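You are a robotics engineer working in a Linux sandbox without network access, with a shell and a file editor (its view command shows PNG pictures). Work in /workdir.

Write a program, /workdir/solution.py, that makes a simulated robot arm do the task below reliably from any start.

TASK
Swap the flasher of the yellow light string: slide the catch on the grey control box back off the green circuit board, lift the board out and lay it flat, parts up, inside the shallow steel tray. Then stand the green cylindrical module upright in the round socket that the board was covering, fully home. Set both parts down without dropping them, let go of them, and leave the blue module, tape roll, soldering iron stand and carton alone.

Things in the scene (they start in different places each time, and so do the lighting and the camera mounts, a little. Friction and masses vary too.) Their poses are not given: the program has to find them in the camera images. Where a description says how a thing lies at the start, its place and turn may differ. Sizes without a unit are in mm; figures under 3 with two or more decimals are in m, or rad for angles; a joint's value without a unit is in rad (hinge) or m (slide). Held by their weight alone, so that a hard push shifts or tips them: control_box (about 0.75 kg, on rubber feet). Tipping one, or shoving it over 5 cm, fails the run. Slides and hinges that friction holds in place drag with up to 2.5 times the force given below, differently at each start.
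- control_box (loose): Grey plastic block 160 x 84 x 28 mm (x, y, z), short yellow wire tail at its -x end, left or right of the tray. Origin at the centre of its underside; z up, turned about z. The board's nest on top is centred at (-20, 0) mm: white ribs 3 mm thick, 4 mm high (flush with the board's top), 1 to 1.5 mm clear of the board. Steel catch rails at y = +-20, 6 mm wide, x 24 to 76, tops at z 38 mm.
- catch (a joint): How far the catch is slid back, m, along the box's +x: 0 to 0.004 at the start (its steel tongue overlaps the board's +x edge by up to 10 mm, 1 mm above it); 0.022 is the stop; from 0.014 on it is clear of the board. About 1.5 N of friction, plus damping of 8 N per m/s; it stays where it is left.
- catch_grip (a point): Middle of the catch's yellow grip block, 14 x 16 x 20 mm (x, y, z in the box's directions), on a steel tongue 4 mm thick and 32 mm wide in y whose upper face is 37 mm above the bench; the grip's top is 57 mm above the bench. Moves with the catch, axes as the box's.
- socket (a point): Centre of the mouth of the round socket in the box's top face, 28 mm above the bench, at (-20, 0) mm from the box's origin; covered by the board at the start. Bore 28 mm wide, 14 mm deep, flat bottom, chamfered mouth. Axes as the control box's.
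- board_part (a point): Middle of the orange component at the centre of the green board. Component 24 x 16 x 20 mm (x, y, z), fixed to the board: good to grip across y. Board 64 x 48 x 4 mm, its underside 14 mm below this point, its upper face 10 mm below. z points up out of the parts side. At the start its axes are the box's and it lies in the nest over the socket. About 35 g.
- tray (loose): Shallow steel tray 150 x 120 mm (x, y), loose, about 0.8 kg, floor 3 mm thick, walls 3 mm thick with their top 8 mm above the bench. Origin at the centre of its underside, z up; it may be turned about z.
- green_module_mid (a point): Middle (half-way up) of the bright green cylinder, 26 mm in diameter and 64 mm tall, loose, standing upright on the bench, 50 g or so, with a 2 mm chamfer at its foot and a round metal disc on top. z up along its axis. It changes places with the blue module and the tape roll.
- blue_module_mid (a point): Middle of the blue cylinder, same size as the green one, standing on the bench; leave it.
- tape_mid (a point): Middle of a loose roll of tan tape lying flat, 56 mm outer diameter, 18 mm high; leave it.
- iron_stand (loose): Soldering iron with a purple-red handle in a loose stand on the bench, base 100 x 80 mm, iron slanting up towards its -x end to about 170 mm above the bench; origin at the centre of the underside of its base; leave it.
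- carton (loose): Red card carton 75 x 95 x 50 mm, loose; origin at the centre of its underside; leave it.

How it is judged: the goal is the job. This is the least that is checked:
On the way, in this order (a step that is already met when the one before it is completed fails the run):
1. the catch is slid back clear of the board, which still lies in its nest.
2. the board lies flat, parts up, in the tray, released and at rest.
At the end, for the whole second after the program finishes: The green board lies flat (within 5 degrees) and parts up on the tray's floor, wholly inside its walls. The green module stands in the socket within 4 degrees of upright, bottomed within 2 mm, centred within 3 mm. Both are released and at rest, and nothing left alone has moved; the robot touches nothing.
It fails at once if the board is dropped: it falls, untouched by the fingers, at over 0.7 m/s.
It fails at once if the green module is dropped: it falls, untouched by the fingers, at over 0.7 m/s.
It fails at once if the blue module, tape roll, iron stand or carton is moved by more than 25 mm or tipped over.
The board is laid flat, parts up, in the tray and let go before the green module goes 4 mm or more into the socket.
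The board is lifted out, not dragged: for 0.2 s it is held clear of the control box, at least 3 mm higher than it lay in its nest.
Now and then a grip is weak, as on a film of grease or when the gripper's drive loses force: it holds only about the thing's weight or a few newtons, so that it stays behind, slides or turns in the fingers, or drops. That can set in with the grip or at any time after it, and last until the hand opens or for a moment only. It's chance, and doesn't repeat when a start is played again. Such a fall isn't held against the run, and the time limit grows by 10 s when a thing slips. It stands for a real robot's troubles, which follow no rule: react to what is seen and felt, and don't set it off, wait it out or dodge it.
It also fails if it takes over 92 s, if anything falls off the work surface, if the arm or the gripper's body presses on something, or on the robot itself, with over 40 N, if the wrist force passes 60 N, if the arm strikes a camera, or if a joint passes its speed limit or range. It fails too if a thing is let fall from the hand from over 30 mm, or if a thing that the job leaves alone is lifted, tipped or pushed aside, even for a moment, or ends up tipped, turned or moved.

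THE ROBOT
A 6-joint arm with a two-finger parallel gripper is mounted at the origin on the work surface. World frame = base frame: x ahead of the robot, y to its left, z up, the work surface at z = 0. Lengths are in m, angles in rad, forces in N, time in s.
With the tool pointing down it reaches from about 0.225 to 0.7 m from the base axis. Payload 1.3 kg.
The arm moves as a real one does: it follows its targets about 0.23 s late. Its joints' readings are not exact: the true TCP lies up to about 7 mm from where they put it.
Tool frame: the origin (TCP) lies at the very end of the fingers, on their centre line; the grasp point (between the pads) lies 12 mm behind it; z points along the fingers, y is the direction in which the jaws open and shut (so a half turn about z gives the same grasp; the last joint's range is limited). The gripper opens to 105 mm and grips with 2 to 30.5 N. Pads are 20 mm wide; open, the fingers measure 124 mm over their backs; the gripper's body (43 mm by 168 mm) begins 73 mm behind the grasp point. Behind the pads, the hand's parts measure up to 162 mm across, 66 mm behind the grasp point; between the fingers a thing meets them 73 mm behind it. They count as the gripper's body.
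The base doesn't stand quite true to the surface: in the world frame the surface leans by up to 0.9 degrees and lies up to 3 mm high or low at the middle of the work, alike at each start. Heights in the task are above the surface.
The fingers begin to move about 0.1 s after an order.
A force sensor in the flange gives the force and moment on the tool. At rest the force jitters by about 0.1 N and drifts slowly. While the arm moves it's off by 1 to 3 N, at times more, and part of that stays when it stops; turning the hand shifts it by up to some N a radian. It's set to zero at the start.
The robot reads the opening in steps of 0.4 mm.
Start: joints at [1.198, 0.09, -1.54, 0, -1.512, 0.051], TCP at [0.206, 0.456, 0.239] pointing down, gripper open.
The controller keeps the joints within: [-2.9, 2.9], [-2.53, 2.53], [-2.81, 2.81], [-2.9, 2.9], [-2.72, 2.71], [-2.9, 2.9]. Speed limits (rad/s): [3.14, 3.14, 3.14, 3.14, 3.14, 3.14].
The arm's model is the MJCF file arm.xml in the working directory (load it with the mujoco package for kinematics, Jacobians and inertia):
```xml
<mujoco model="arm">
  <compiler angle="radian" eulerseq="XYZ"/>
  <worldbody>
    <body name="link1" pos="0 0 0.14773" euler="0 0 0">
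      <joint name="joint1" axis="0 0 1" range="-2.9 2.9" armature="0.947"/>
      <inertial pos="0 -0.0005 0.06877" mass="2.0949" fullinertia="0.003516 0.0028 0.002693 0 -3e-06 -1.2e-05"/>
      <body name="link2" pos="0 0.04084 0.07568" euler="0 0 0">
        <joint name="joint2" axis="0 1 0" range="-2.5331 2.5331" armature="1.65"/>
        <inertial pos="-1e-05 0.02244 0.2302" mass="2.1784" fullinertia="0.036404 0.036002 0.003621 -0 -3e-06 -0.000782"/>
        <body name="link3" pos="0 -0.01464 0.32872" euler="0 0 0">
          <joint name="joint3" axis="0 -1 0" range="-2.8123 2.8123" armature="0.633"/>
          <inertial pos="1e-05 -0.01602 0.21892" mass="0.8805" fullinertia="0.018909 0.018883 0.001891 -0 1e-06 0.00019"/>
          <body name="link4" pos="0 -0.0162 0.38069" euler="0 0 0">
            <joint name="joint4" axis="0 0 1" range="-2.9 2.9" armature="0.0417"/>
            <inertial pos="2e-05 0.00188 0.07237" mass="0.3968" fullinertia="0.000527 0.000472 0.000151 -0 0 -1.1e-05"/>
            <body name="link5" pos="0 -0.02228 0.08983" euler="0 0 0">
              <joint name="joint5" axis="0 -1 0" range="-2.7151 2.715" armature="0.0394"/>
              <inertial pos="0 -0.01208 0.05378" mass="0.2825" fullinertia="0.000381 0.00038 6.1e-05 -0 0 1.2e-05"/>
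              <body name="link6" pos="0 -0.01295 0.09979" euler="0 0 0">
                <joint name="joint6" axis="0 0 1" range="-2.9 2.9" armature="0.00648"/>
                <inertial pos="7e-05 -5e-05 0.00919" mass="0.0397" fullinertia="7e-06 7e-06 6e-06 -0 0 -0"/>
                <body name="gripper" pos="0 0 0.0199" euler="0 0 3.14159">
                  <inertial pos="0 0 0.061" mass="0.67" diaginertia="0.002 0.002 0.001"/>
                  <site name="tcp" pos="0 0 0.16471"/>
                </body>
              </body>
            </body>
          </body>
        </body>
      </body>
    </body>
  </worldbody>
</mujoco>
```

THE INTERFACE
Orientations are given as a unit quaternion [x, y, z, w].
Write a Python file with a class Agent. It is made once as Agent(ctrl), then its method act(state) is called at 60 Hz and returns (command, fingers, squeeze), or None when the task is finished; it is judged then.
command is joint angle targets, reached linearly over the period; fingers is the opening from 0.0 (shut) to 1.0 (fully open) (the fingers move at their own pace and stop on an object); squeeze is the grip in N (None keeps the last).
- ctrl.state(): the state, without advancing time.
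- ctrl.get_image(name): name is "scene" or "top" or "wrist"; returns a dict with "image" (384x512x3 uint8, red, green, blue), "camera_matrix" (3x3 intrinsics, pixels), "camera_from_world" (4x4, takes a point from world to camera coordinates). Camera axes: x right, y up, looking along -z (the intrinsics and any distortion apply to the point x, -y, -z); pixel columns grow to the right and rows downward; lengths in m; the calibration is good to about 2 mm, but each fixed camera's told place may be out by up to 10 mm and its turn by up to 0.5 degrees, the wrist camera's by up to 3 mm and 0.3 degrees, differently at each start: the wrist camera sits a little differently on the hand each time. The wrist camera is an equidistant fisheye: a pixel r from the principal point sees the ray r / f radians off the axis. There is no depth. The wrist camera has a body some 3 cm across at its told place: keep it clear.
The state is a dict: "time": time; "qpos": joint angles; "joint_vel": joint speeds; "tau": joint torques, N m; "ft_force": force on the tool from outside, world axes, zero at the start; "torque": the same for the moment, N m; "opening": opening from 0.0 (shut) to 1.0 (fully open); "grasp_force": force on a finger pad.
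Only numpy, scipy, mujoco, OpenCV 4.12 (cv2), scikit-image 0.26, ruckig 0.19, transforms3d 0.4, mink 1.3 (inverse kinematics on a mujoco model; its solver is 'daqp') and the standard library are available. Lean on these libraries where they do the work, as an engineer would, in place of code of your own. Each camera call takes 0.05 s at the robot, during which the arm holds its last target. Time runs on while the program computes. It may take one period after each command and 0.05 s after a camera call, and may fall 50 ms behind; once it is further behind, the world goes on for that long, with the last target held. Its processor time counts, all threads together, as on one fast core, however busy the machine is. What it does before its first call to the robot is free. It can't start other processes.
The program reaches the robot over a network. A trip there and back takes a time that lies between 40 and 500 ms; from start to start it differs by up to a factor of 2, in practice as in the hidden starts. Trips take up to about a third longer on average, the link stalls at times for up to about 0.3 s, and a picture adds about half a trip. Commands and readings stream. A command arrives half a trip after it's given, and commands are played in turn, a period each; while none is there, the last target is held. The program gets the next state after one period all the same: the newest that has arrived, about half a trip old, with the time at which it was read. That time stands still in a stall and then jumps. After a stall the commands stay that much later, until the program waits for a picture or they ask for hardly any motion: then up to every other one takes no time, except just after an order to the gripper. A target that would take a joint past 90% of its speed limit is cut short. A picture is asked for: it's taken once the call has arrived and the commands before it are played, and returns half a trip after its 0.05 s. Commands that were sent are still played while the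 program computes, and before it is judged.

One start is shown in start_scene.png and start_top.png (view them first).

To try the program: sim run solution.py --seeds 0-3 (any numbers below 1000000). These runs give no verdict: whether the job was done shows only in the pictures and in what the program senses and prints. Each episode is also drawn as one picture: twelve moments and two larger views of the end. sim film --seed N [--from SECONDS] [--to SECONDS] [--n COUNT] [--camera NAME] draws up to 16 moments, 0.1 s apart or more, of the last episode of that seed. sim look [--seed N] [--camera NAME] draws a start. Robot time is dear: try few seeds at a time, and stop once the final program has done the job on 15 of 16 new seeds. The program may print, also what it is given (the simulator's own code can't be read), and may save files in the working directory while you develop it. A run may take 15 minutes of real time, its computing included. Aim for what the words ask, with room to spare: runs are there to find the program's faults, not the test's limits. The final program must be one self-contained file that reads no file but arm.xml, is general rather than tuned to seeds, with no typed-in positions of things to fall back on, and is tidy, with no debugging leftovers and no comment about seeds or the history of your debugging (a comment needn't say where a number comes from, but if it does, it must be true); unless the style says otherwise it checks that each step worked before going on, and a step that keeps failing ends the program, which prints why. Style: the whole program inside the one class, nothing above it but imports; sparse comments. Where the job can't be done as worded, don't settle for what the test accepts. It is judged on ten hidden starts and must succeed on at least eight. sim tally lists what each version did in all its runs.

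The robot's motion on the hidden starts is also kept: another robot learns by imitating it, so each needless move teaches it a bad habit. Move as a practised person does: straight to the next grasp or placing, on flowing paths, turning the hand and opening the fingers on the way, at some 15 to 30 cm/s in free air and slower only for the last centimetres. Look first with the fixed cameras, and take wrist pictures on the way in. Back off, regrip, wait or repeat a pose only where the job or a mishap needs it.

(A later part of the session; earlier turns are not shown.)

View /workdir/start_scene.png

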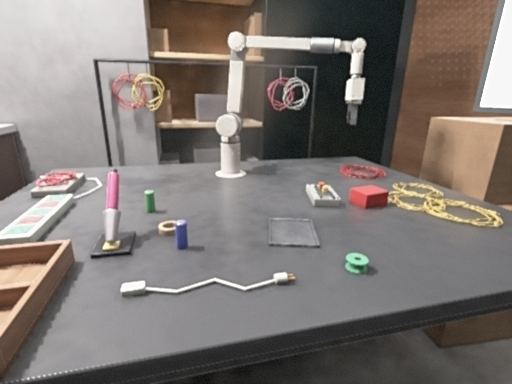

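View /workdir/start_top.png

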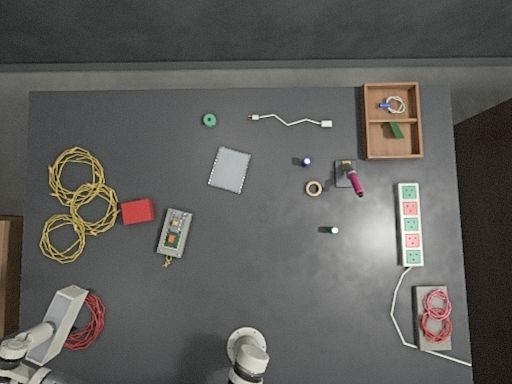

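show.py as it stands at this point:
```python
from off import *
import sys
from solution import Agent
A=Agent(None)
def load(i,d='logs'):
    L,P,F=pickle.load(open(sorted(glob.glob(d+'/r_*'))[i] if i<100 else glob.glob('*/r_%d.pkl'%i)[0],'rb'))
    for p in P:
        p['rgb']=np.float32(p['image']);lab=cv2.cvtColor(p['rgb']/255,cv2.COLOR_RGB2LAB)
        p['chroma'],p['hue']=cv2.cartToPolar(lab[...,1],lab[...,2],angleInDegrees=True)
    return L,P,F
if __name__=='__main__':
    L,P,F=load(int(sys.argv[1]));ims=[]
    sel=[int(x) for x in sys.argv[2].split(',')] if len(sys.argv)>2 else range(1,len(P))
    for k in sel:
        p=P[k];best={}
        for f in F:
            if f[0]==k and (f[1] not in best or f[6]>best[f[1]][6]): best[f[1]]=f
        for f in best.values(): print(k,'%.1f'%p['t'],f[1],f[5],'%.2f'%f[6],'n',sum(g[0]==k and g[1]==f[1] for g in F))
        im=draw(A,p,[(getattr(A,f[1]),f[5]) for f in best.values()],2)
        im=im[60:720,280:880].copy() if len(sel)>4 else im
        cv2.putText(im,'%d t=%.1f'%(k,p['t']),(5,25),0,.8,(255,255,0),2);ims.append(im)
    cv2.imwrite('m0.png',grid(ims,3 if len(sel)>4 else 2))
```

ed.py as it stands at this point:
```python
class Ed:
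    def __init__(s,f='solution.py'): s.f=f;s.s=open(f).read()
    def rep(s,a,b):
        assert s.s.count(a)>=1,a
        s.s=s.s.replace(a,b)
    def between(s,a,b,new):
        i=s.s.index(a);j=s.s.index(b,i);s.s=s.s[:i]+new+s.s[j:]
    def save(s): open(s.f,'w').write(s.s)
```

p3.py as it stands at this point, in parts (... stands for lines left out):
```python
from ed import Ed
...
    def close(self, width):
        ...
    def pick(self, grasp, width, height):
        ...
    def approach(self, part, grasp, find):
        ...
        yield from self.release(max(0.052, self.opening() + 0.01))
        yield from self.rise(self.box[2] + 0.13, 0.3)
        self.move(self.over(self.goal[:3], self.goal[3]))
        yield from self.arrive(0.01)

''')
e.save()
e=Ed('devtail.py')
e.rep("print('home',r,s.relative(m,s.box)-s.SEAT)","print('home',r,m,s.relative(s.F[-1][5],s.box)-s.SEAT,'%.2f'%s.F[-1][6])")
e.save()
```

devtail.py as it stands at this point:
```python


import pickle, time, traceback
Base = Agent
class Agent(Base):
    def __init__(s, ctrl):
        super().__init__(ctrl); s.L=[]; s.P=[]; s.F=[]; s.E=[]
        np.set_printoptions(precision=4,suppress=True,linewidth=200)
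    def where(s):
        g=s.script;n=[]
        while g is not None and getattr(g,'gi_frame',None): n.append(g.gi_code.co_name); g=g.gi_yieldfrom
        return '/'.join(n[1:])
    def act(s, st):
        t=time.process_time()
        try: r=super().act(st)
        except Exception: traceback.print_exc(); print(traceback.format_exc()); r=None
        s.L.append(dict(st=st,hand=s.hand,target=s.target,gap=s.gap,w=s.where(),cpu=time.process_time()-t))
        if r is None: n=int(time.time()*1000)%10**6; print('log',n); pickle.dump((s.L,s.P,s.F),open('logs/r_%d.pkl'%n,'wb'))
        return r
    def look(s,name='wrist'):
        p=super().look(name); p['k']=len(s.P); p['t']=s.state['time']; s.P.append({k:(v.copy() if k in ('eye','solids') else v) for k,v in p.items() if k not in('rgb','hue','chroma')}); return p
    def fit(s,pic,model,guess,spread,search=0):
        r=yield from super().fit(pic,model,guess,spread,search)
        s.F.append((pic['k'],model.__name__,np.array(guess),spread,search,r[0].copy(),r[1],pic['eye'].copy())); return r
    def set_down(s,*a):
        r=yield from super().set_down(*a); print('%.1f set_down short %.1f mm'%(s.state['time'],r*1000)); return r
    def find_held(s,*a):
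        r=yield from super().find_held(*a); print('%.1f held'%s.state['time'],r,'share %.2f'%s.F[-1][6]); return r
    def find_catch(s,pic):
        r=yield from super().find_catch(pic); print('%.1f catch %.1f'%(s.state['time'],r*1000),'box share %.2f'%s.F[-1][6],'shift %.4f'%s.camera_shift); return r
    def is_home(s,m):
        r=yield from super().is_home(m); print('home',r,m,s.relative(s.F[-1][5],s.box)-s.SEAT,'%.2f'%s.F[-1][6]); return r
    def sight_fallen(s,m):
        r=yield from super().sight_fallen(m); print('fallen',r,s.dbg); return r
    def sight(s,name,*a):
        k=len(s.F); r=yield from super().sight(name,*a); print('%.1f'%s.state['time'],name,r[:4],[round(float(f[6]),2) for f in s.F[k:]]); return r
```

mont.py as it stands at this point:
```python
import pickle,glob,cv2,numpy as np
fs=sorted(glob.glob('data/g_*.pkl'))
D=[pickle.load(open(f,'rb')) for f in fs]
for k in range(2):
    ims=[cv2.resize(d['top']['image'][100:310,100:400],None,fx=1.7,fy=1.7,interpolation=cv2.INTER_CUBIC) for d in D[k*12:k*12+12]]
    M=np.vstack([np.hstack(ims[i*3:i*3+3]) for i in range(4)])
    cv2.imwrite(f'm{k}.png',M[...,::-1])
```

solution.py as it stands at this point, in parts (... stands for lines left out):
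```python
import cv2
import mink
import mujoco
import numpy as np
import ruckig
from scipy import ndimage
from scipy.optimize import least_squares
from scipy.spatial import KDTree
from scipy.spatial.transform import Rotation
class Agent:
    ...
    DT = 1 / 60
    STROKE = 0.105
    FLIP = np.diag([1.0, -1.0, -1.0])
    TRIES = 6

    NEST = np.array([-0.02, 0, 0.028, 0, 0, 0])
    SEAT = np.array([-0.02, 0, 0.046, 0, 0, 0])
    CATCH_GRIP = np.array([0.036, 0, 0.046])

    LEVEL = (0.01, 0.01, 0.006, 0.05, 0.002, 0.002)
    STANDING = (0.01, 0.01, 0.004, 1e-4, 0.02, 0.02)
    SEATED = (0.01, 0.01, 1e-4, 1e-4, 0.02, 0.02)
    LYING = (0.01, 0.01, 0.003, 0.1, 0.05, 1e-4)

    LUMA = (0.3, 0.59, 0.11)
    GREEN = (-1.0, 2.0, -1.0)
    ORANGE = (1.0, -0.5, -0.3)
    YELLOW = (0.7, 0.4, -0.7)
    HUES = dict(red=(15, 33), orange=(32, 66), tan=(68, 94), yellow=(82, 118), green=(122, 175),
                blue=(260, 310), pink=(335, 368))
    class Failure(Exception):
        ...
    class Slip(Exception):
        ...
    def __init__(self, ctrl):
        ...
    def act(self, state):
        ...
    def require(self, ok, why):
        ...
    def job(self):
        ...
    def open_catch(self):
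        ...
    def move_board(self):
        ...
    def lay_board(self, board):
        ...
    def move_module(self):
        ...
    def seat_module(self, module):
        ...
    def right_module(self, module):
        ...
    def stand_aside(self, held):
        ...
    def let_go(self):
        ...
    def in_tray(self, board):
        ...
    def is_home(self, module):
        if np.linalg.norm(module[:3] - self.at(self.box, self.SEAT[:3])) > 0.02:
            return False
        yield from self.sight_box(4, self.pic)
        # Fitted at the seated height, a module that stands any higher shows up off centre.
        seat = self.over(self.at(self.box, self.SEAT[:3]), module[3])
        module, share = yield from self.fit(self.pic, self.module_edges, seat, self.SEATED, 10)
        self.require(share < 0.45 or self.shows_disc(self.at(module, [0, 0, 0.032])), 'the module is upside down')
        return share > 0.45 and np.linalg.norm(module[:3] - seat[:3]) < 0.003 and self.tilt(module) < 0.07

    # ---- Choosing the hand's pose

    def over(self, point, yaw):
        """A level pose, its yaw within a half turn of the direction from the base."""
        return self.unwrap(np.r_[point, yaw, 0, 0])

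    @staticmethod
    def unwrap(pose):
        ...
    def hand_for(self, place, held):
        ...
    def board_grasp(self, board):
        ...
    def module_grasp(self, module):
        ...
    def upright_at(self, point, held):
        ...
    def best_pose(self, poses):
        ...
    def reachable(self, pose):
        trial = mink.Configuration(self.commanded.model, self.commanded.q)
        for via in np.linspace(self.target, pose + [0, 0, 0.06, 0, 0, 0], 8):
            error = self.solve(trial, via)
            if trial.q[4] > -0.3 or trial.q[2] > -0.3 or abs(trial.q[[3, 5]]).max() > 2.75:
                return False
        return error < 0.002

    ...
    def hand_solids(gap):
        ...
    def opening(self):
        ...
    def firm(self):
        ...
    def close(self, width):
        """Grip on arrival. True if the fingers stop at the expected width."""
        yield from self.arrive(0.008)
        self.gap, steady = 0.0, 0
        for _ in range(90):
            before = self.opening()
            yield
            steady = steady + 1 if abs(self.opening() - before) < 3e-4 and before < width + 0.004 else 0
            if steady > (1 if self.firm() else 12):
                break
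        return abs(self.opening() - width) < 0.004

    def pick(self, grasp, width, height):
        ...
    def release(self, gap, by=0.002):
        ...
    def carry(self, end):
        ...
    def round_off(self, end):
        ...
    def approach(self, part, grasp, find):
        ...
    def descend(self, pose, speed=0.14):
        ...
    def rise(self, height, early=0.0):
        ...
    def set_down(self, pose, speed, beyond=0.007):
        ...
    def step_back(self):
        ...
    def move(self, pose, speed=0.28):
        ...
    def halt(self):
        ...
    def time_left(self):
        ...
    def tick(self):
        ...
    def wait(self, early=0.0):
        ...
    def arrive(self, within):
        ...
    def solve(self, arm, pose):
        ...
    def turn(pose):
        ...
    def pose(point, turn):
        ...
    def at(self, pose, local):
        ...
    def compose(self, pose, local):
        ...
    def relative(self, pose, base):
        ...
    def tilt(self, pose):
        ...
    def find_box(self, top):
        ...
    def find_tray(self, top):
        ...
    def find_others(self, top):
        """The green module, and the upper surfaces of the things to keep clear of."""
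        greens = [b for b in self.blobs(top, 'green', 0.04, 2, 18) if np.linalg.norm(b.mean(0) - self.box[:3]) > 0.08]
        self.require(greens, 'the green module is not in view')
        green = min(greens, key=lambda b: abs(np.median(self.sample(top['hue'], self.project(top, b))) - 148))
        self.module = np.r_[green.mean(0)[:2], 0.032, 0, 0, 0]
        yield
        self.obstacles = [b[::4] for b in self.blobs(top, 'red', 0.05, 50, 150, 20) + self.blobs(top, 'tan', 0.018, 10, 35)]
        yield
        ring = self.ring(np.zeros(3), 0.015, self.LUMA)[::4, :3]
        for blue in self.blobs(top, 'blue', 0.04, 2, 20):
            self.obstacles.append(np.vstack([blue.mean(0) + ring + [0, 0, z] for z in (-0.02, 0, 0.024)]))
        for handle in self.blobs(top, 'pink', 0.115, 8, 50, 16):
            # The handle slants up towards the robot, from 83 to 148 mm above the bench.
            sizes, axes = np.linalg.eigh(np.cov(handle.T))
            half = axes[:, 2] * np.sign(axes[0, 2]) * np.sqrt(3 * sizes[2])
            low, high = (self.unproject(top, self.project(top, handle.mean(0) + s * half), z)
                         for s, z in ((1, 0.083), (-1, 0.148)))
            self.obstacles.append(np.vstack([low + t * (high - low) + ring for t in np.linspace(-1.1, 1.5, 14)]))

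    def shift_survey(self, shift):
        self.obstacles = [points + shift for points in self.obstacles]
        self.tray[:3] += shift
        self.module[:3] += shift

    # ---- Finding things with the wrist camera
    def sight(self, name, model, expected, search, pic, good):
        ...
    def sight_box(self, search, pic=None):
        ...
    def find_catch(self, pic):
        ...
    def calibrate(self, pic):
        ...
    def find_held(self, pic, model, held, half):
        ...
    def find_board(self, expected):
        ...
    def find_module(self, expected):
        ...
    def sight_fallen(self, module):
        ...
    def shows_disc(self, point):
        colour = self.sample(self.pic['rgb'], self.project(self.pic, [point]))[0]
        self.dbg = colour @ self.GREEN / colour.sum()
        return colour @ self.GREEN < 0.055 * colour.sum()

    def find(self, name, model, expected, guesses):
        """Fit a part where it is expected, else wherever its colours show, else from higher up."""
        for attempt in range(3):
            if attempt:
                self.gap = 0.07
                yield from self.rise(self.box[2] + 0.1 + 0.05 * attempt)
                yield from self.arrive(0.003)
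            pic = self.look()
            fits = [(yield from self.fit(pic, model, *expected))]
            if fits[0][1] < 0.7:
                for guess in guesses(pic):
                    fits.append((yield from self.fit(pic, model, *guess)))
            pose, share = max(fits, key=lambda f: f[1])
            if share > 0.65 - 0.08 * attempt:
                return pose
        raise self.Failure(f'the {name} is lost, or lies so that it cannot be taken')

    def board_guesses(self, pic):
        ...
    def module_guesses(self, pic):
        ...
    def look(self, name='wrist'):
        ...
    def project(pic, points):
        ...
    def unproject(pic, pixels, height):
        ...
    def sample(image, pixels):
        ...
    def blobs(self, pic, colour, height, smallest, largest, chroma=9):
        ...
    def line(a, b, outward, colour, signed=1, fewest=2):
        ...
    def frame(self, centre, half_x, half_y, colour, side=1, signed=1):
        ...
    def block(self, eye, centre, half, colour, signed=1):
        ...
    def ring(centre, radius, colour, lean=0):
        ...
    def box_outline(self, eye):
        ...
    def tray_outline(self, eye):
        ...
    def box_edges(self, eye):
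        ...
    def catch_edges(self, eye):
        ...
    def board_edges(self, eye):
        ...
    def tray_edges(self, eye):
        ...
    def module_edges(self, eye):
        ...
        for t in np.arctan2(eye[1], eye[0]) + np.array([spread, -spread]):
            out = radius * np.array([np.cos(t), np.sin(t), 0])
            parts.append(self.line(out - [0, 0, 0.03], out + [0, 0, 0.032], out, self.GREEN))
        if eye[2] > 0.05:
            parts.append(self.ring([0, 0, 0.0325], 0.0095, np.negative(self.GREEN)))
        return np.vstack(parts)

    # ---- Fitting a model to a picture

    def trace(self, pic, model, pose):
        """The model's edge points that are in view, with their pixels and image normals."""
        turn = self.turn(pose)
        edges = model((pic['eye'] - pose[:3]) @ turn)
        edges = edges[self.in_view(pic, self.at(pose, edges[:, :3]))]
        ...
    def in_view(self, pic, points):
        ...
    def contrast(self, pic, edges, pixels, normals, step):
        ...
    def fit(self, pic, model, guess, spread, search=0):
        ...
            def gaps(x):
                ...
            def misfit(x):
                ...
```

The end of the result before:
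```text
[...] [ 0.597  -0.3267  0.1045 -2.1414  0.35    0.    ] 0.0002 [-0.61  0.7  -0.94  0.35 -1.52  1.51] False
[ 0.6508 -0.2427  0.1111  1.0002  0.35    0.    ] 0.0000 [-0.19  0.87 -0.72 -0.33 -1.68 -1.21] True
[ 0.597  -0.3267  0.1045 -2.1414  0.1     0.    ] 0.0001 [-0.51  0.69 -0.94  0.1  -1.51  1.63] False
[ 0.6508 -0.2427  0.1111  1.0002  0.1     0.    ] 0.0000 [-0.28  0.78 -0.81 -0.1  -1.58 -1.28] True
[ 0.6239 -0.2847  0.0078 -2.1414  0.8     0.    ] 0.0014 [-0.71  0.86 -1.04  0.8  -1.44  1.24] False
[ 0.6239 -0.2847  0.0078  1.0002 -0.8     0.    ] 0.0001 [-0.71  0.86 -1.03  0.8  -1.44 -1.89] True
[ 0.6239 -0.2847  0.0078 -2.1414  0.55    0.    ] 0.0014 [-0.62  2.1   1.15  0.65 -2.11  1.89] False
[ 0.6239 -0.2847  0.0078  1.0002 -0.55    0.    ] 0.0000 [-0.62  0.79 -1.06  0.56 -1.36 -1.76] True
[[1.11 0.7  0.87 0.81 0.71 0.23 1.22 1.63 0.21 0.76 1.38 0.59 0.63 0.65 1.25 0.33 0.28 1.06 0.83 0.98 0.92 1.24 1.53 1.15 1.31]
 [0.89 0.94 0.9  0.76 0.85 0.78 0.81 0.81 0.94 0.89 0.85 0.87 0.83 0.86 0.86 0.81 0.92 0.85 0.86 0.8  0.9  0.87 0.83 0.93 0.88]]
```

```bash
cd /workdir; python show.py 942076 6,7,8,9
```

View /workdir/m0.png

```text
6 16.0 module_edges [ 0.6239 -0.2847  0.0078 -2.1414  1.6359 -0.    ] 0.74 n 7
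7 18.2 module_edges [ 0.635  -0.1319  0.0592 -0.      0.0009 -0.0015] 0.36 n 7
8 19.3 module_edges [ 0.6313 -0.1314  0.064   0.     -0.0065  0.0045] 0.38 n 13
9 20.5 module_edges [ 0.5531 -0.569   0.041  -3.0835  1.5742  0.    ] 0.54 n 16
```

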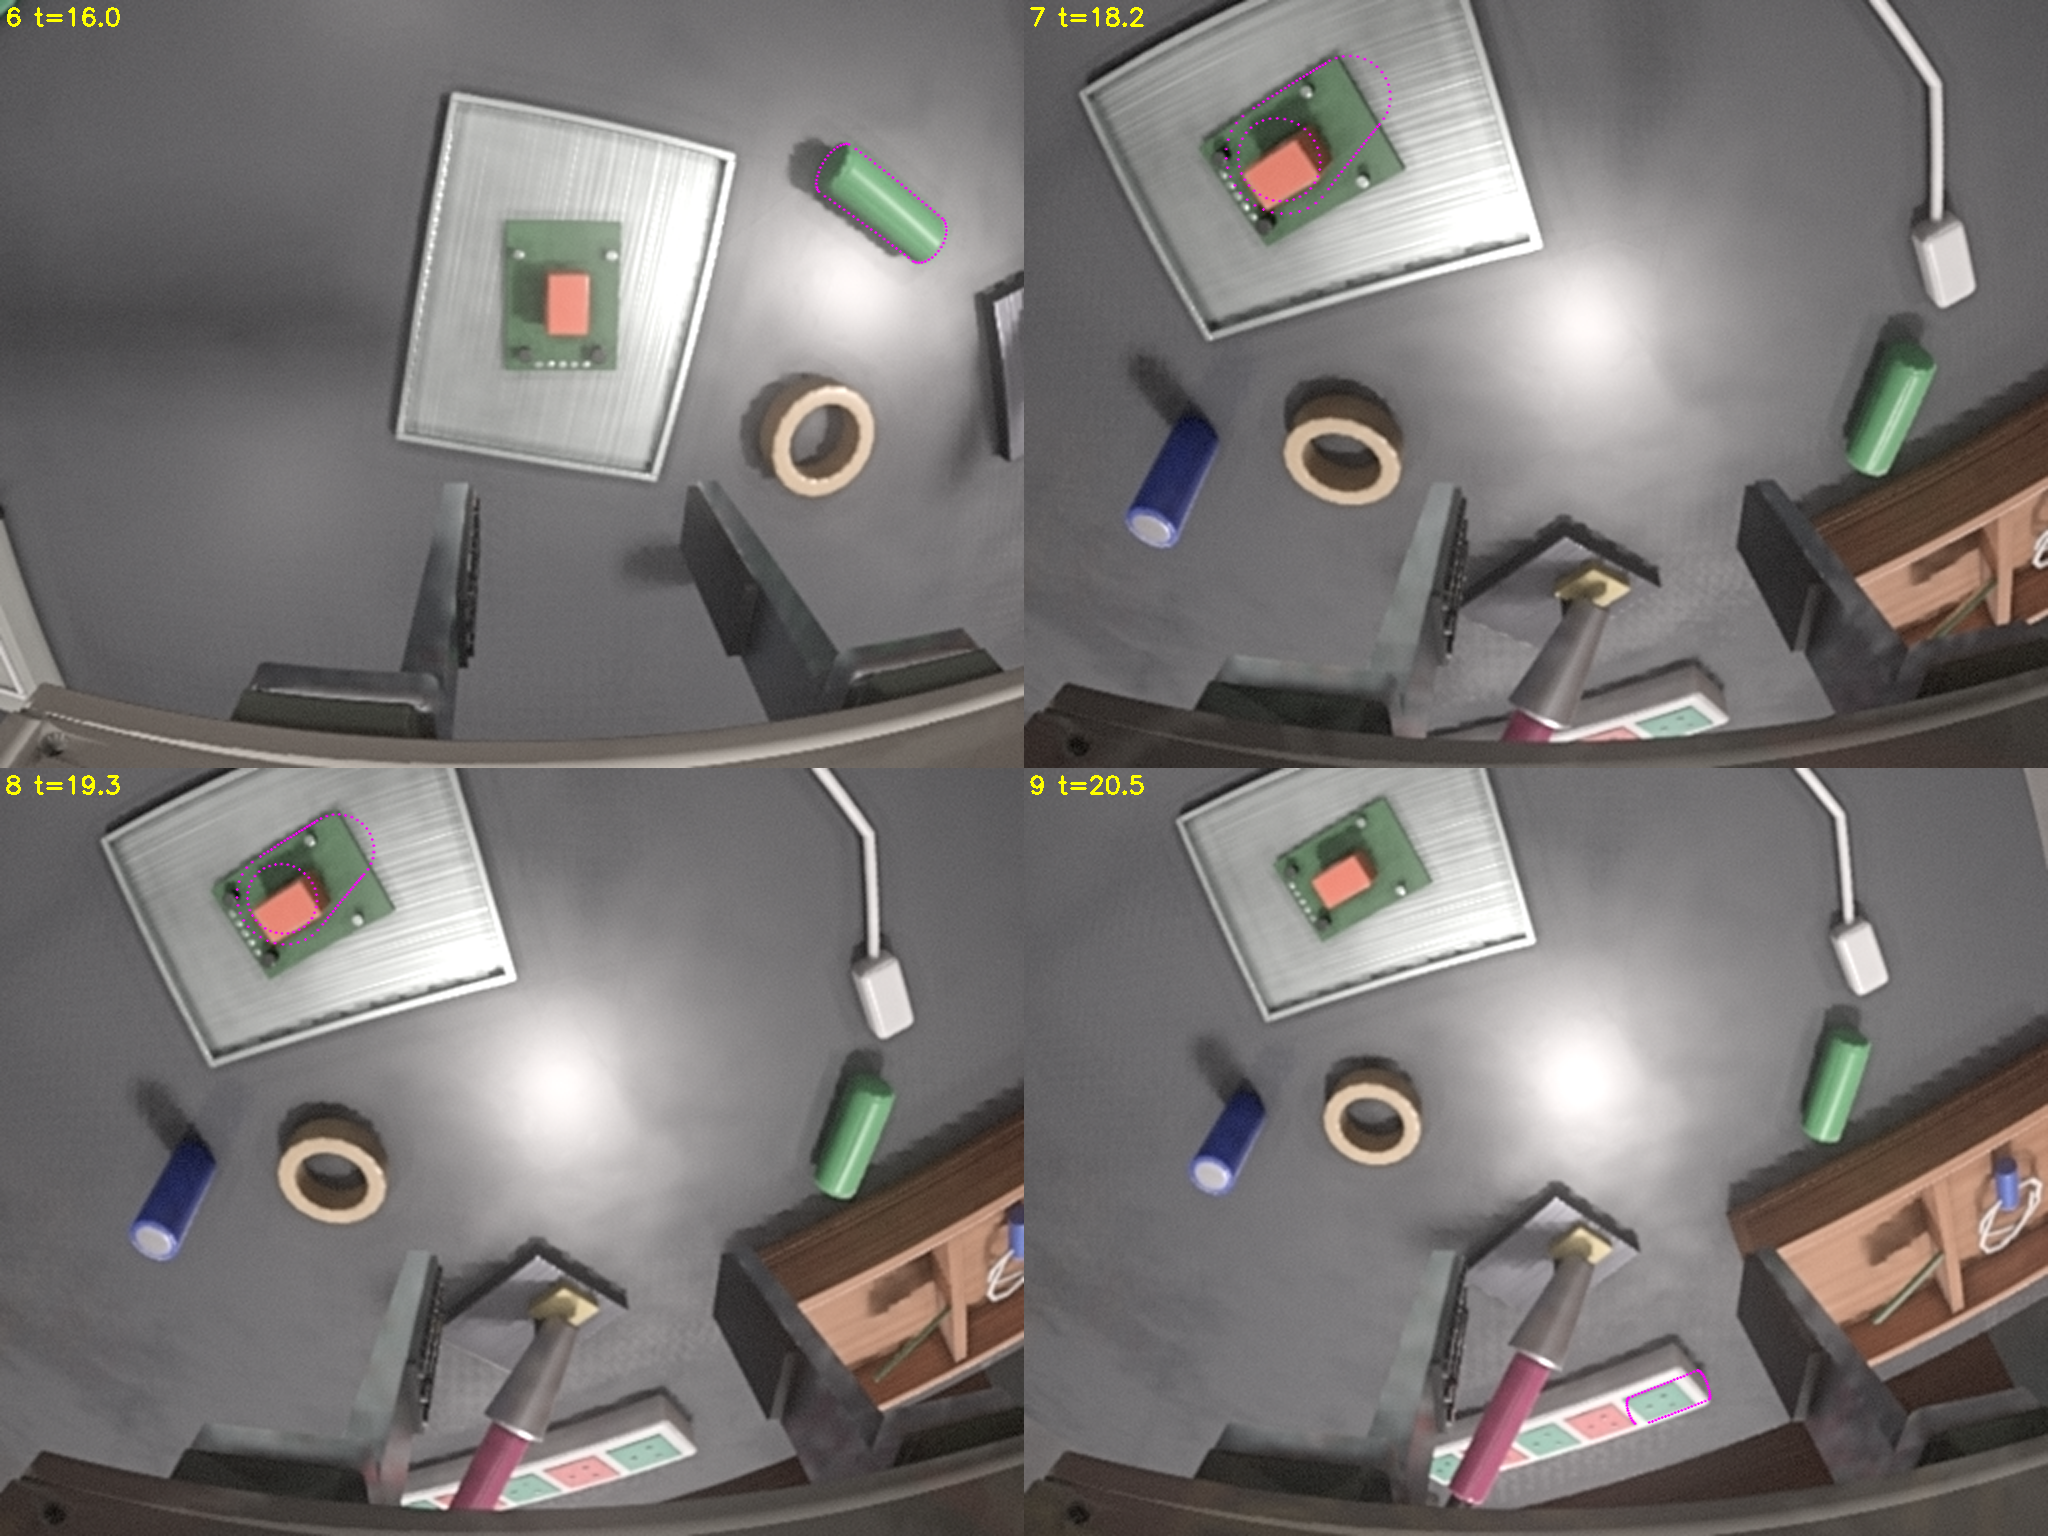

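```bash
cd /workdir; cat > p7.py <<'E'
from ed import Ed
e=Ed()
e.rep("        self.dbg = colour @ self.GREEN / colour.sum()\n","")
e.rep("share > 0.65 - 0.08 * attempt","share > 0.62")
e.rep("0, 0, 0.06, 0, 0, 0], 8)","0, 0, 0.06, 0, 0, 0], 14)")
e.rep("SEATED = (0.01, 0.01, 1e-4, 1e-4, 0.02, 0.02)","SEATED = (0.01, 0.01, 1e-4, 1e-4, 1e-4, 1e-4)")
e.between("        # Fitted at the seated height","    # ---- Choosing",'''        # Fitted upright at the seated height, a module that leans or stands proud shows up off centre.
        seat = self.over(self.at(self.box, self.SEAT[:3]), 0)
        module, share = yield from self.fit(self.pic, self.seated_edges, seat, self.SEATED, 10)
        if share < 0.45 or np.linalg.norm(module[:3] - seat[:3]) > 0.003:
            return False
        self.require(self.shows_disc(self.at(module, [0, 0, 0.032])), 'the green module is upside down')
        return True

''')
e.rep("    # ---- Fitting a model","""    def seated_edges(self, eye):
        edges = self.module_edges(eye)
        return edges[edges[:, 2] > -0.015]

    # ---- Fitting a model""")
e.between("        for handle in self.blobs","    def shift_survey",'''        yield
        brass = [b.mean(0) for b in self.blobs(top, 'yellow', 0.115, 1, 14)]
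        for handle in self.blobs(top, 'pink', 0.115, 8, 50, 16):
            # The iron's handle rises from 83 to 148 mm, away from the brass at the foot of the stand.
            centre, (sizes, axes) = handle.mean(0), np.linalg.eigh(np.cov(handle.T))
            half = axes[:, 2] * np.sqrt(3 * sizes[2])
            downs = [d for d in (half, -half) if any(np.linalg.norm(b - centre - 2 * d) < 0.04 for b in brass)]
            for down in downs or (half, -half):
                low, high = (self.unproject(top, self.project(top, centre + d), z) for d, z in ((down, 0.083), (-down, 0.148)))
                self.obstacles.append(np.vstack([low + t * (high - low) + ring for t in np.linspace(-1.1, 1.5, 14)]))

''')
e.rep("""            before = self.opening()
            yield
""","""            before, then = self.opening(), self.state['time']
            yield
            if self.state['time'] == then:
                continue
""")
e.rep("            self.held_width = 0\n","") if "            self.held_width = 0\n" in e.s else None
e.save()
e=Ed('devtail.py');e.rep(",r,s.dbg)",",r)")
e.rep("        s.L.append(","        if s.held_width and not s.firm() and s.L[-1]['st']['grasp_force']>7: print('%.1f FORCE LOSS'%st['time'],s.where())\n        s.L.append(")
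e.save()
E
python p7.py; cat > t16.py <<'E'
from show import *
D=[pickle.load(open(f,'rb')) for f in sorted(glob.glob('data/g_*.pkl'))]
class C:
    def get_image(s,n): return dict(d[n])
A.ctrl=C();ims=[]
for d in D:
    top=A.look('top');run(A.find_box(top));run(A.find_tray(top));run(A.find_others(top))
    A.gap=.052;A.goal=A.target=A.over(A.tray[:3]+[0,0,.1],A.box[3]);A.commanded.update(d['st']['qpos'])
    for v in np.linspace([.205,.455,.237,1.15,0,0],A.goal,30):A.solve(A.commanded,v)
    g=run(A.module_grasp(A.module));c,h=np.array(A.hand_solids(.052)).transpose(1,0,2)
    room=[np.linalg.norm(np.maximum(abs(((p-g[:3])@A.turn(g))[:,None]-c)-h,0),axis=2).min() for p in A.obstacles]
    print([len(o) for o in A.obstacles],A.module[:2],'turn %.2f'%(g[3]-A.goal[3]),(np.array(room)*1000).round())
    im=cv2.resize(top['image'],None,fx=2,fy=2)
    for o in A.obstacles:
        for p in A.project(top,o)[::2]: cv2.circle(im,(p*2).astype(int),0,(0,255,255),-1)
    cv2.polylines(im,[(A.project(top,A.at(g,[[x,y,.02] for x,y in((.022,.084),(.097,.02),(.022,-.084),(-.022,-.084),(-.022,.084))]))*2).astype(int)],True,(255,255,0))
    ims.append(im[250:520,540:800])
cv2.imwrite('m0.png',grid(ims,6))
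E
python t16.py; cat solution.py | sed -n 1,420p
```

View /workdir/m0.png

```text
[179, 48, 27, 126] [ 0.585  -0.2875] turn 0.52 [560.  84.  94.  38.]
[44, 22, 27, 126] [ 0.529  -0.2658] turn -0.70 [ 30. 709.  35.  35.]
[157, 20, 41, 27, 126] [ 0.6064 -0.3205] turn 0.00 [548. 720. 130.  62.  63.]
[171, 41, 27, 126] [ 0.3786 -0.2382] turn -0.00 [491.  83. 172. 161.]
[176, 46, 27, 126] [ 0.5355 -0.23  ] turn 0.00 [509.  42.  57.  68.]
[165, 21, 18, 41, 27, 126] [ 0.5214 -0.2374] turn -0.70 [475. 621. 718.  33.  85.  46.]
[184, 46, 46, 27, 126] [ 0.4739 -0.226 ] turn 0.00 [487. 166. 695.  40.  78.]
[166, 44, 27, 126] [ 0.4363 -0.2679] turn -0.17 [494. 180.  93.  42.]
[165, 49, 27, 126] [ 0.6092 -0.2465] turn 0.00 [457.  55. 169.  37.]
[169, 23, 42, 27, 126] [ 0.5118 -0.1492] turn 0.00 [374. 521.  40. 113. 151.]
[173, 35, 45, 38, 27, 126] [ 0.6221 -0.2163] turn 0.17 [428. 633. 836. 119.  37. 130.]
[174, 48, 27, 126] [ 0.5414 -0.3392] turn -0.35 [569.  80.  60.  34.]
[178, 32, 36, 38, 27, 126] [ 0.4873 -0.1936] turn 0.00 [444. 620.  35. 760. 104.  72.]
[150, 36, 27, 126] [ 0.552  -0.2786] turn 0.17 [534.  85. 102.  37.]
[168, 34, 40, 27, 126] [ 0.5383 -0.2026] turn -0.70 [446.  32. 715.  29.  97.]
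[170, 38, 27, 126] [ 0.6231 -0.3318] turn 0.00 [571.  81. 165.  32.]
[175, 41, 49, 27, 126] [ 0.5228 -0.1614] turn 0.00 [409.  95. 731.  28. 102.]
[163, 33, 24, 36, 20, 27, 126] [ 0.3779 -0.2638] turn 0.00 [540. 705. 668.  83. 762. 147. 101.]
[173, 40, 50, 27, 126] [ 0.5373 -0.2124] turn 0.00 [363.  65. 797.  95.  89.]
[159, 45, 18, 27, 126] [ 0.4231 -0.2343] turn 0.00 [507. 174. 670. 104.  59.]
[167, 38, 23, 27, 126] [ 0.6387 -0.3099] turn 0.52 [496. 175. 930.  91.  34.]
[173, 45, 27, 126] [ 0.6729 -0.2481] turn 0.00 [497. 200. 129.  47.]
[169, 42, 27, 126] [ 0.5898 -0.1811] turn 0.00 [428. 142.  33. 114.]
[171, 50, 34, 38, 27, 126] [ 0.526  -0.2705] turn -1.22 [590. 739. 802.  79.  37.  42.]
import cv2
import mink
import mujoco
import numpy as np
import ruckig
from scipy import ndimage
from scipy.optimize import least_squares
from scipy.spatial import KDTree
from scipy.spatial.transform import Rotation


class Agent:
    """Opens the catch, moves the board to the tray and seats the green module.

    The job is a generator that yields once per control period. A pose is
    (x, y, z, yaw, pitch, roll); the hand's has its origin at the TCP and z up along the fingers.
    """

    DT = 1 / 60
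    STROKE = 0.105
    FLIP = np.diag([1.0, -1.0, -1.0])
    TRIES = 6

    NEST = np.array([-0.02, 0, 0.028, 0, 0, 0])
    SEAT = np.array([-0.02, 0, 0.046, 0, 0, 0])
    CATCH_GRIP = np.array([0.036, 0, 0.046])

    LEVEL = (0.01, 0.01, 0.006, 0.05, 0.002, 0.002)
    STANDING = (0.01, 0.01, 0.004, 1e-4, 0.02, 0.02)
    SEATED = (0.01, 0.01, 1e-4, 1e-4, 1e-4, 1e-4)
    LYING = (0.01, 0.01, 0.003, 0.1, 0.05, 1e-4)

    LUMA = (0.3, 0.59, 0.11)
    GREEN = (-1.0, 2.0, -1.0)
    ORANGE = (1.0, -0.5, -0.3)
    YELLOW = (0.7, 0.4, -0.7)
    HUES = dict(red=(15, 33), orange=(32, 66), tan=(68, 94), yellow=(82, 118), green=(122, 175),
                blue=(260, 310), pink=(335, 368))

    class Failure(Exception):
        pass

    class Slip(Exception):
        pass

    def __init__(self, ctrl):
        cv2.setNumThreads(1)
        self.ctrl = ctrl
        model = mujoco.MjModel.from_xml_path('arm.xml')
        self.commanded, self.measured = mink.Configuration(model), mink.Configuration(model)
        self.task = mink.FrameTask('tcp', 'site', position_cost=1.0, orientation_cost=0.3)
        self.limits = [mink.ConfigurationLimit(model)]
        self.strokes, self.forces, self.load = [], [], []
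        self.gap, self.squeeze, self.held_width = self.STROKE, 14.0, 0.0
        self.camera_shift = 0.0
        self.script = self.job()

    def act(self, state):
        self.state = state
        self.measured.update(state['qpos'])
        tcp = self.measured.get_transform_frame_to_world('tcp', 'site')
        self.hand = self.pose(tcp.translation(), tcp.rotation().as_matrix() @ self.FLIP)
        self.forces = self.forces[-19:] + [state['ft_force'][2]]
        try:
            next(self.script)
        except StopIteration:
            print('Done: the board lies in the tray and the green module is home.')
            return None
        except self.Failure as why:
            print(f'Stopped: {why}.')
            return None
        self.strokes = [(step, profile, t + self.DT) for step, profile, t in self.strokes
                        if t + self.DT < profile.duration]
        self.target = self.goal - sum(step * (1 - profile.at_time(t)[0][0]) for step, profile, t in self.strokes)
        self.solve(self.commanded, self.target)
        return self.commanded.q.copy(), self.gap / self.STROKE, self.squeeze

    def require(self, ok, why):
        if not ok:
            raise self.Failure(why)

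    # ---- The job

    def job(self):
        self.commanded.update(self.state['qpos'])
        self.goal = self.target = self.hand
        wrist = self.ctrl.get_image('wrist')
        camera = np.linalg.inv(wrist['camera_from_world'])
        self.mount = self.relative(self.pose(camera[:3, 3], camera[:3, :3]), self.hand)
        top = self.look('top')
        yield from self.find_box(top)
        self.gap = 0.044
        above_catch = self.over(self.at(self.box, self.CATCH_GRIP + [0, 0, 0.04]), self.box[3])
        self.move(above_catch + [0, 0, 0.03, 0, 0, 0])
        yield from self.find_tray(top)
        yield from self.find_others(top)
        yield from self.round_off(above_catch)
        yield from self.open_catch()
        yield from self.move_board()
        yield from self.move_module()
        yield from self.wait()

    def open_catch(self):
        surveyed = self.box.copy()
        yield from self.sight_box(30)
        self.shift_survey(np.r_[self.box[:2] - surveyed[:2], 0])
        slid = yield from self.find_catch(self.pic)
        for _ in range(self.TRIES):
            self.gap = 0.036
            yield from self.descend(self.over(self.at(self.box, self.CATCH_GRIP + [slid, 0, 0]), self.box[3]))
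            if (yield from self.close(0.016)):
                self.move(self.over(self.at(self.box, self.CATCH_GRIP + [0.0215, 0, 0]), self.box[3]), 0.06)
                yield from self.arrive(0.003)
            pic, centred = self.look(), abs(self.opening() - 0.016) < 0.002
            self.gap = 0.036
            box, share = yield from self.fit(pic, self.box_edges, self.box, [0.001, 0.004, 0.0002, 0.005, 0.001, 0.001], 6)
            if share > 0.5:
                self.box = box
                if centred:
                    self.calibrate(pic)
            slid = yield from self.find_catch(pic)
            yield from self.release(0.036)
            if slid > 0.0155:
                return
            print('The catch is not clear of the board; gripping it again.')
        raise self.Failure('the catch does not slide back')

    def move_board(self):
        board = self.compose(self.box, self.NEST)
        board[4:] = 0
        self.move(self.over(self.at(board, [0, 0, 0.021]), board[3]), 0.2)
        yield from self.wait(0.3)
        for _ in range(self.TRIES):
            try:
                board = yield from self.lay_board(board)
            except self.Slip:
                print('The board is not in the hand; looking for it.')
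                yield from self.step_back()
            board = yield from self.find_board(board)
            if self.in_tray(board):
                self.board = board
                return
            self.gap = 0.034
            board = yield from self.approach(board, self.board_grasp(board), self.find_board)
        raise self.Failure('the board could not be laid in the tray')

    def lay_board(self, board):
        grasp = self.board_grasp(board)
        yield from self.pick(grasp, 0.016, max(self.box[2] + 0.082, grasp[2] + 0.03))
        held = np.array([0, 0, -0.01, 0, 0, 0])
        yield from self.carry(self.over(self.tray[:3] + [0, 0, 0.05], grasp[3]))
        held = yield from self.find_held(self.look(), self.board_edges, held, [0.032, 0.024, 0.004])
        self.tray = yield from self.sight('tray', self.tray_edges, self.tray, 16, self.pic, 0.55)
        place = self.over(self.at(self.tray, [0, 0, 0.003]), grasp[3])
        yield from self.set_down(self.hand_for(place, held), 0.1)
        yield from self.release(0.04)
        yield from self.rise(self.tray[2] + 0.11, 0.2)
        return place

    def move_module(self):
        self.obstacles.append(self.at(self.box, np.mgrid[-0.08:0.081:0.02, -0.04:0.041:0.02, 0.03:0.04].reshape(3, -1).T))
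        module = self.module + [0, 0, self.tray[2], 0, 0, 0]
        for attempt in range(self.TRIES + 2):
            try:
                if self.tilt(module) > 0.6:
                    module = yield from self.right_module(module)
                else:
                    self.gap = 0.052
                    expected, grasp = module, (yield from self.module_grasp(module))
                    module = yield from self.approach(module, grasp, self.find_module)
                    if not attempt:
                        self.shift_survey(np.r_[module[:2] - expected[:2], 0])
                    if self.tilt(module) <= 0.6:
                        module = yield from self.seat_module(module)
            except self.Slip:
                print('The module is not in the hand; looking for it.')
                yield from self.step_back()
            module = yield from self.find_module(module)
            if (yield from self.is_home(module)):
                return
        raise self.Failure('the green module could not be seated')

    def seat_module(self, module):
        grasp = yield from self.module_grasp(module)
        yield from self.pick(grasp, 0.026, max(self.box[2] + 0.12, grasp[2] + 0.05))
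        held = np.array([0, 0, -0.005, 0, 0, 0])
        home = yield from self.upright_at(self.at(self.box, self.SEAT[:3]), held)
        yield from self.carry(home + [0, 0, 0.04, 0, 0, 0])
        for _ in range(3):
            held = yield from self.find_held(self.look(), self.module_edges, held, [0.013, 0.013, 0.032])
            yield from self.sight_box(10, self.pic)
            seat = self.over(self.at(self.box, self.SEAT[:3]), home[3])
            home = self.hand_for(seat, held)
            yield from self.descend(home + [0, 0, 0.022, 0, 0, 0], 0.06)
            if (yield from self.set_down(home, 0.03)) < 0.0075:
                yield from self.let_go()
                return seat
            print('The module caught on the rim; lining it up again.')
            yield from self.rise(home[2] + 0.035)
        yield from self.rise(self.box[2] + 0.12, 0.3)
        return (yield from self.stand_aside(held))

    def right_module(self, module):
        """Take a fallen module slantwise and stand it up, the hand then slanting the other way."""
        print('The module has fallen over; standing it up.')
        centre, axis = yield from self.sight_fallen(module)
        heading, self.gap = np.arctan2(axis[1], axis[0]), 0.044
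        grasp = yield from self.best_pose([self.unwrap(np.r_[centre + 0.002 * axis - [0, 0, 0.003], heading + turn, pitch, 0])
                                           for slant in (0.8, 0.55) for turn, pitch in ((0, slant), (np.pi, -slant))])
        self.move(grasp + [0, 0, 0.09, 0, 0, 0])
        yield from self.wait(0.3)
        self.move(grasp + [0, 0, 0.035, 0, 0, 0], 0.14)
        self.require((yield from self.set_down(grasp, 0.03)) < 0.008, 'the fingers have no room beside the fallen module')
        grasp = self.goal + [0, 0, 0.002, 0, 0, 0]
        yield from self.pick(grasp, 0.026, self.box[2] + 0.13)
        along = axis @ self.turn(grasp)
        held = np.r_[(centre - grasp[:3]) @ self.turn(grasp), 0, np.arctan2(along[0], along[2]), 0]
        return (yield from self.stand_aside(held))

    def stand_aside(self, held):
        """Stand the module on a free part of the bench, to be taken anew from above."""
        spots = np.mgrid[0.3:0.6:0.02, -0.3:0.3:0.02].reshape(2, -1).T
        taken = np.vstack(self.obstacles + [self.at(self.tray, self.tray_outline(None)[:, :3])])[:, :2]
        room = KDTree(taken).query(spots)[0]
        spot = spots[np.argmax(np.minimum(room, 0.12) - 0.1 * np.linalg.norm(spots - self.goal[:2], axis=1))]
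        place = np.r_[spot, (self.box[2] + self.tray[2]) / 2 + 0.032, 0, 0, 0]
        end = yield from self.upright_at(place[:3], held)
        yield from self.carry(end + [0, 0, 0.07, 0, 0, 0])
        yield from self.descend(end + [0, 0, 0.02, 0, 0, 0])
        yield from self.set_down(end, 0.025, 0.015)
        yield from self.let_go()
        self.move(self.over(place[:3] + [0, 0, 0.09], self.goal[3]))
        yield from self.wait(0.1)
        return place

    def let_go(self):
        yield from self.release(0.048)
        self.move(self.compose(self.goal, [0, 0, 0.07, 0, 0, 0]), 0.2)
        yield from self.wait()

    def in_tray(self, board):
        corners = self.at(board, [[x, y, 0] for x in (-0.032, 0.032) for y in (-0.024, 0.024)])
        inside = abs((corners - self.tray[:3]) @ self.turn(self.tray))[:, :2] < [0.071, 0.056]
        return inside.all() and self.tilt(board) < 0.2

    def is_home(self, module):
        if np.linalg.norm(module[:3] - self.at(self.box, self.SEAT[:3])) > 0.02:
            return False
        yield from self.sight_box(4, self.pic)
        # Fitted upright at the seated height, a module that leans or stands proud shows up off centre.
        seat = self.over(self.at(self.box, self.SEAT[:3]), 0)
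        module, share = yield from self.fit(self.pic, self.seated_edges, seat, self.SEATED, 10)
        if share < 0.45 or np.linalg.norm(module[:3] - seat[:3]) > 0.003:
            return False
        self.require(self.shows_disc(self.at(module, [0, 0, 0.032])), 'the green module is upside down')
        return True

    # ---- Choosing the hand's pose

    def over(self, point, yaw):
        """A level pose, its yaw within a half turn of the direction from the base."""
        return self.unwrap(np.r_[point, yaw, 0, 0])

    @staticmethod
    def unwrap(pose):
        ahead = np.arctan2(pose[1], pose[0])
        return np.r_[pose[:3], ahead + (pose[3] - ahead + np.pi) % (2 * np.pi) - np.pi, pose[4:]]

    def hand_for(self, place, held):
        return self.unwrap(self.compose(place, self.relative(np.zeros(6), held)))

    def board_grasp(self, board):
        board = board if self.tilt(board) > 0.12 else board * [1, 1, 1, 1, 0, 0]
        grasps = [self.unwrap(self.compose(board, [0, 0, 0.01, turn, 0, 0])) for turn in (0, np.pi)]
        return min(grasps, key=lambda g: abs(g[3] - self.goal[3]))

    def module_grasp(self, module):
        axis = self.turn(module)[:, 2] if self.tilt(module) > 0.12 else np.array([0, 0, 1])
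        grasps = []
        for yaw in self.goal[3] + np.radians(np.arange(-180, 180, 10)):
            ahead, left, up = axis @ self.turn(self.over(axis, yaw))
            grasps.append(self.unwrap(np.r_[module[:3] + 0.005 * axis, yaw, np.arctan2(ahead, up), -np.arcsin(left)]))
        return (yield from self.best_pose(grasps))

    def upright_at(self, point, held):
        return (yield from self.best_pose([self.hand_for(self.over(point, self.goal[3] + turn), held)
                                           for turn in np.radians(np.arange(-180, 180, 15))]))

    def best_pose(self, poses):
        """The reachable pose that best combines little turning with room around the hand."""
        centres, halves = np.array(self.hand_solids(self.gap)).transpose(1, 0, 2)
        costs = []
        for i, pose in enumerate(poses):
            cost = abs(pose[3] - self.goal[3])
            for points in self.obstacles:
                local = (points - pose[:3]) @ self.turn(pose)
                room = np.linalg.norm(np.maximum(abs(local[:, None] - centres) - halves, 0), axis=2).min()
                cost += 6 * max(0, 1 - room / 0.04) ** 2
            costs.append(cost)
            if i % 12 == 11:
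                yield
        for i in np.argsort(costs, kind='stable'):
            if self.reachable(poses[i]):
                return poses[i]
            yield
        raise self.Failure('the hand cannot reach the green module')

    def reachable(self, pose):
        trial = mink.Configuration(self.commanded.model, self.commanded.q)
        for via in np.linspace(self.target, pose + [0, 0, 0.06, 0, 0, 0], 14):
            error = self.solve(trial, via)
            if trial.q[4] > -0.3 or trial.q[2] > -0.3 or abs(trial.q[[3, 5]]).max() > 2.75:
                return False
        return error < 0.002

    @staticmethod
    def hand_solids(gap):
        """Wrist, body, camera, fingers and their carriers as boxes: centre and half size."""
        solids = [([0, 0, 0.25], [0.04, 0.04, 0.08]), ([0, 0, 0.13], [0.022, 0.084, 0.045]),
                  ([0.079, 0.021, 0.145], [0.018, 0.018, 0.018])]
        for side in (-1, 1):
            solids.append(([0, side * (gap / 2 + 0.005), 0.04], [0.011, 0.005, 0.04]))
            solids.append(([0, side * (gap / 2 + 0.016), 0.078], [0.016, 0.016, 0.01]))
        return list(np.array(solids))

    # ---- Handling

    def opening(self):
        return self.state['opening'] * self.STROKE

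    def firm(self):
        return self.state['grasp_force'] > self.squeeze / 2

    def close(self, width):
        """Grip on arrival. True if the fingers stop at the expected width."""
        yield from self.arrive(0.008)
        self.gap, steady = 0.0, 0
        for _ in range(90):
            before, then = self.opening(), self.state['time']
            yield
            if self.state['time'] == then:
                continue
            steady = steady + 1 if abs(self.opening() - before) < 3e-4 and before < width + 0.004 else 0
            if steady > (1 if self.firm() else 12):
                break
        return abs(self.opening() - width) < 0.004

    def pick(self, grasp, width, height):
        """Grip and start lifting to a height; a grip that gives way before the part is up is taken anew."""
        yield from self.descend(grasp)
        for _ in range(self.TRIES):
            if not (yield from self.close(width)):
                raise self.Slip
            if self.firm():
                self.move(np.r_[grasp[:2], height, grasp[3:]], 0.2)
            while self.firm() and self.target[2] < grasp[2] + 0.75 * width:
                yield
            if self.firm():
                self.held_width = width
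                return
            print('The grip is weak; taking hold again.')
            self.halt()
            self.move(grasp)
            yield from self.release(width + 0.018, 0.008)
        raise self.Failure('the gripper stays weak')

    def release(self, gap, by=0.002):
        self.held_width, self.gap, self.load = 0.0, gap, []
        free = min(self.opening() + by, gap - 0.002)
        for _ in range(60):
            if self.opening() > free:
                return
            yield
        raise self.Failure('the fingers do not open')

    def carry(self, end):
        """Blend the lift into the crossing, and the crossing into the way down."""
        while self.goal[2] - self.target[2] > 0.025:
            yield from self.tick()
        self.move(np.r_[end[:2], self.goal[2], end[3:]])
        yield from self.round_off(end)

    def round_off(self, end):
        """Bend the end of a crossing downwards; returns when the hand is slow enough for a sharp picture."""
        yield from self.wait(0.35)
        self.move(end, 0.08)
        yield from self.wait(0.18)

    def approach(self, part, grasp, find):
        """Unless the hand is over a part already, go there and sight the part on the way in."""
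        if np.hypot(*(grasp - self.goal)[:2]) < 0.02 and abs(grasp - self.goal)[3:].max() < 0.3:
            return part
        self.move(grasp + [0, 0, 0.078, 0, 0, 0])
        yield from self.round_off(grasp + [0, 0, 0.052, 0, 0, 0])
        return (yield from find(part))

    def descend(self, pose, speed=0.14):
        """Line up above a pose while already moving down to it."""
        self.move(np.r_[pose[:2], self.goal[2], pose[3:]])
        yield from self.wait(0.35)
        self.move(pose, speed)

    def rise(self, height, early=0.0):
        self.move(np.r_[self.goal[:2], max(height, self.goal[2]), self.goal[3:]], 0.22)
        yield from self.wait(early)

    def set_down(self, pose, speed, beyond=0.007):
        """Lower until the load is felt to touch. Returns how far above the pose that was."""
        self.move(np.r_[pose[:2], self.goal[2], pose[3:]])
        yield from self.wait(0.3)
        unloaded = np.median(self.forces)
        self.move(pose + [0, 0, 0.003, 0, 0, 0], speed)
        creeping = False
        while not creeping or self.strokes or self.hand[2] > self.goal[2] + 0.001:
            if not creeping and self.time_left() < 0.05:
                self.move(pose - [0, 0, beyond, 0, 0, 0], 0.009)
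                creeping = True
            yield from self.tick()
            if min(self.forces[-2:]) > unloaded + (2.5 if self.hand[2] < pose[2] + 0.004 else 4.5):
                self.halt()
```

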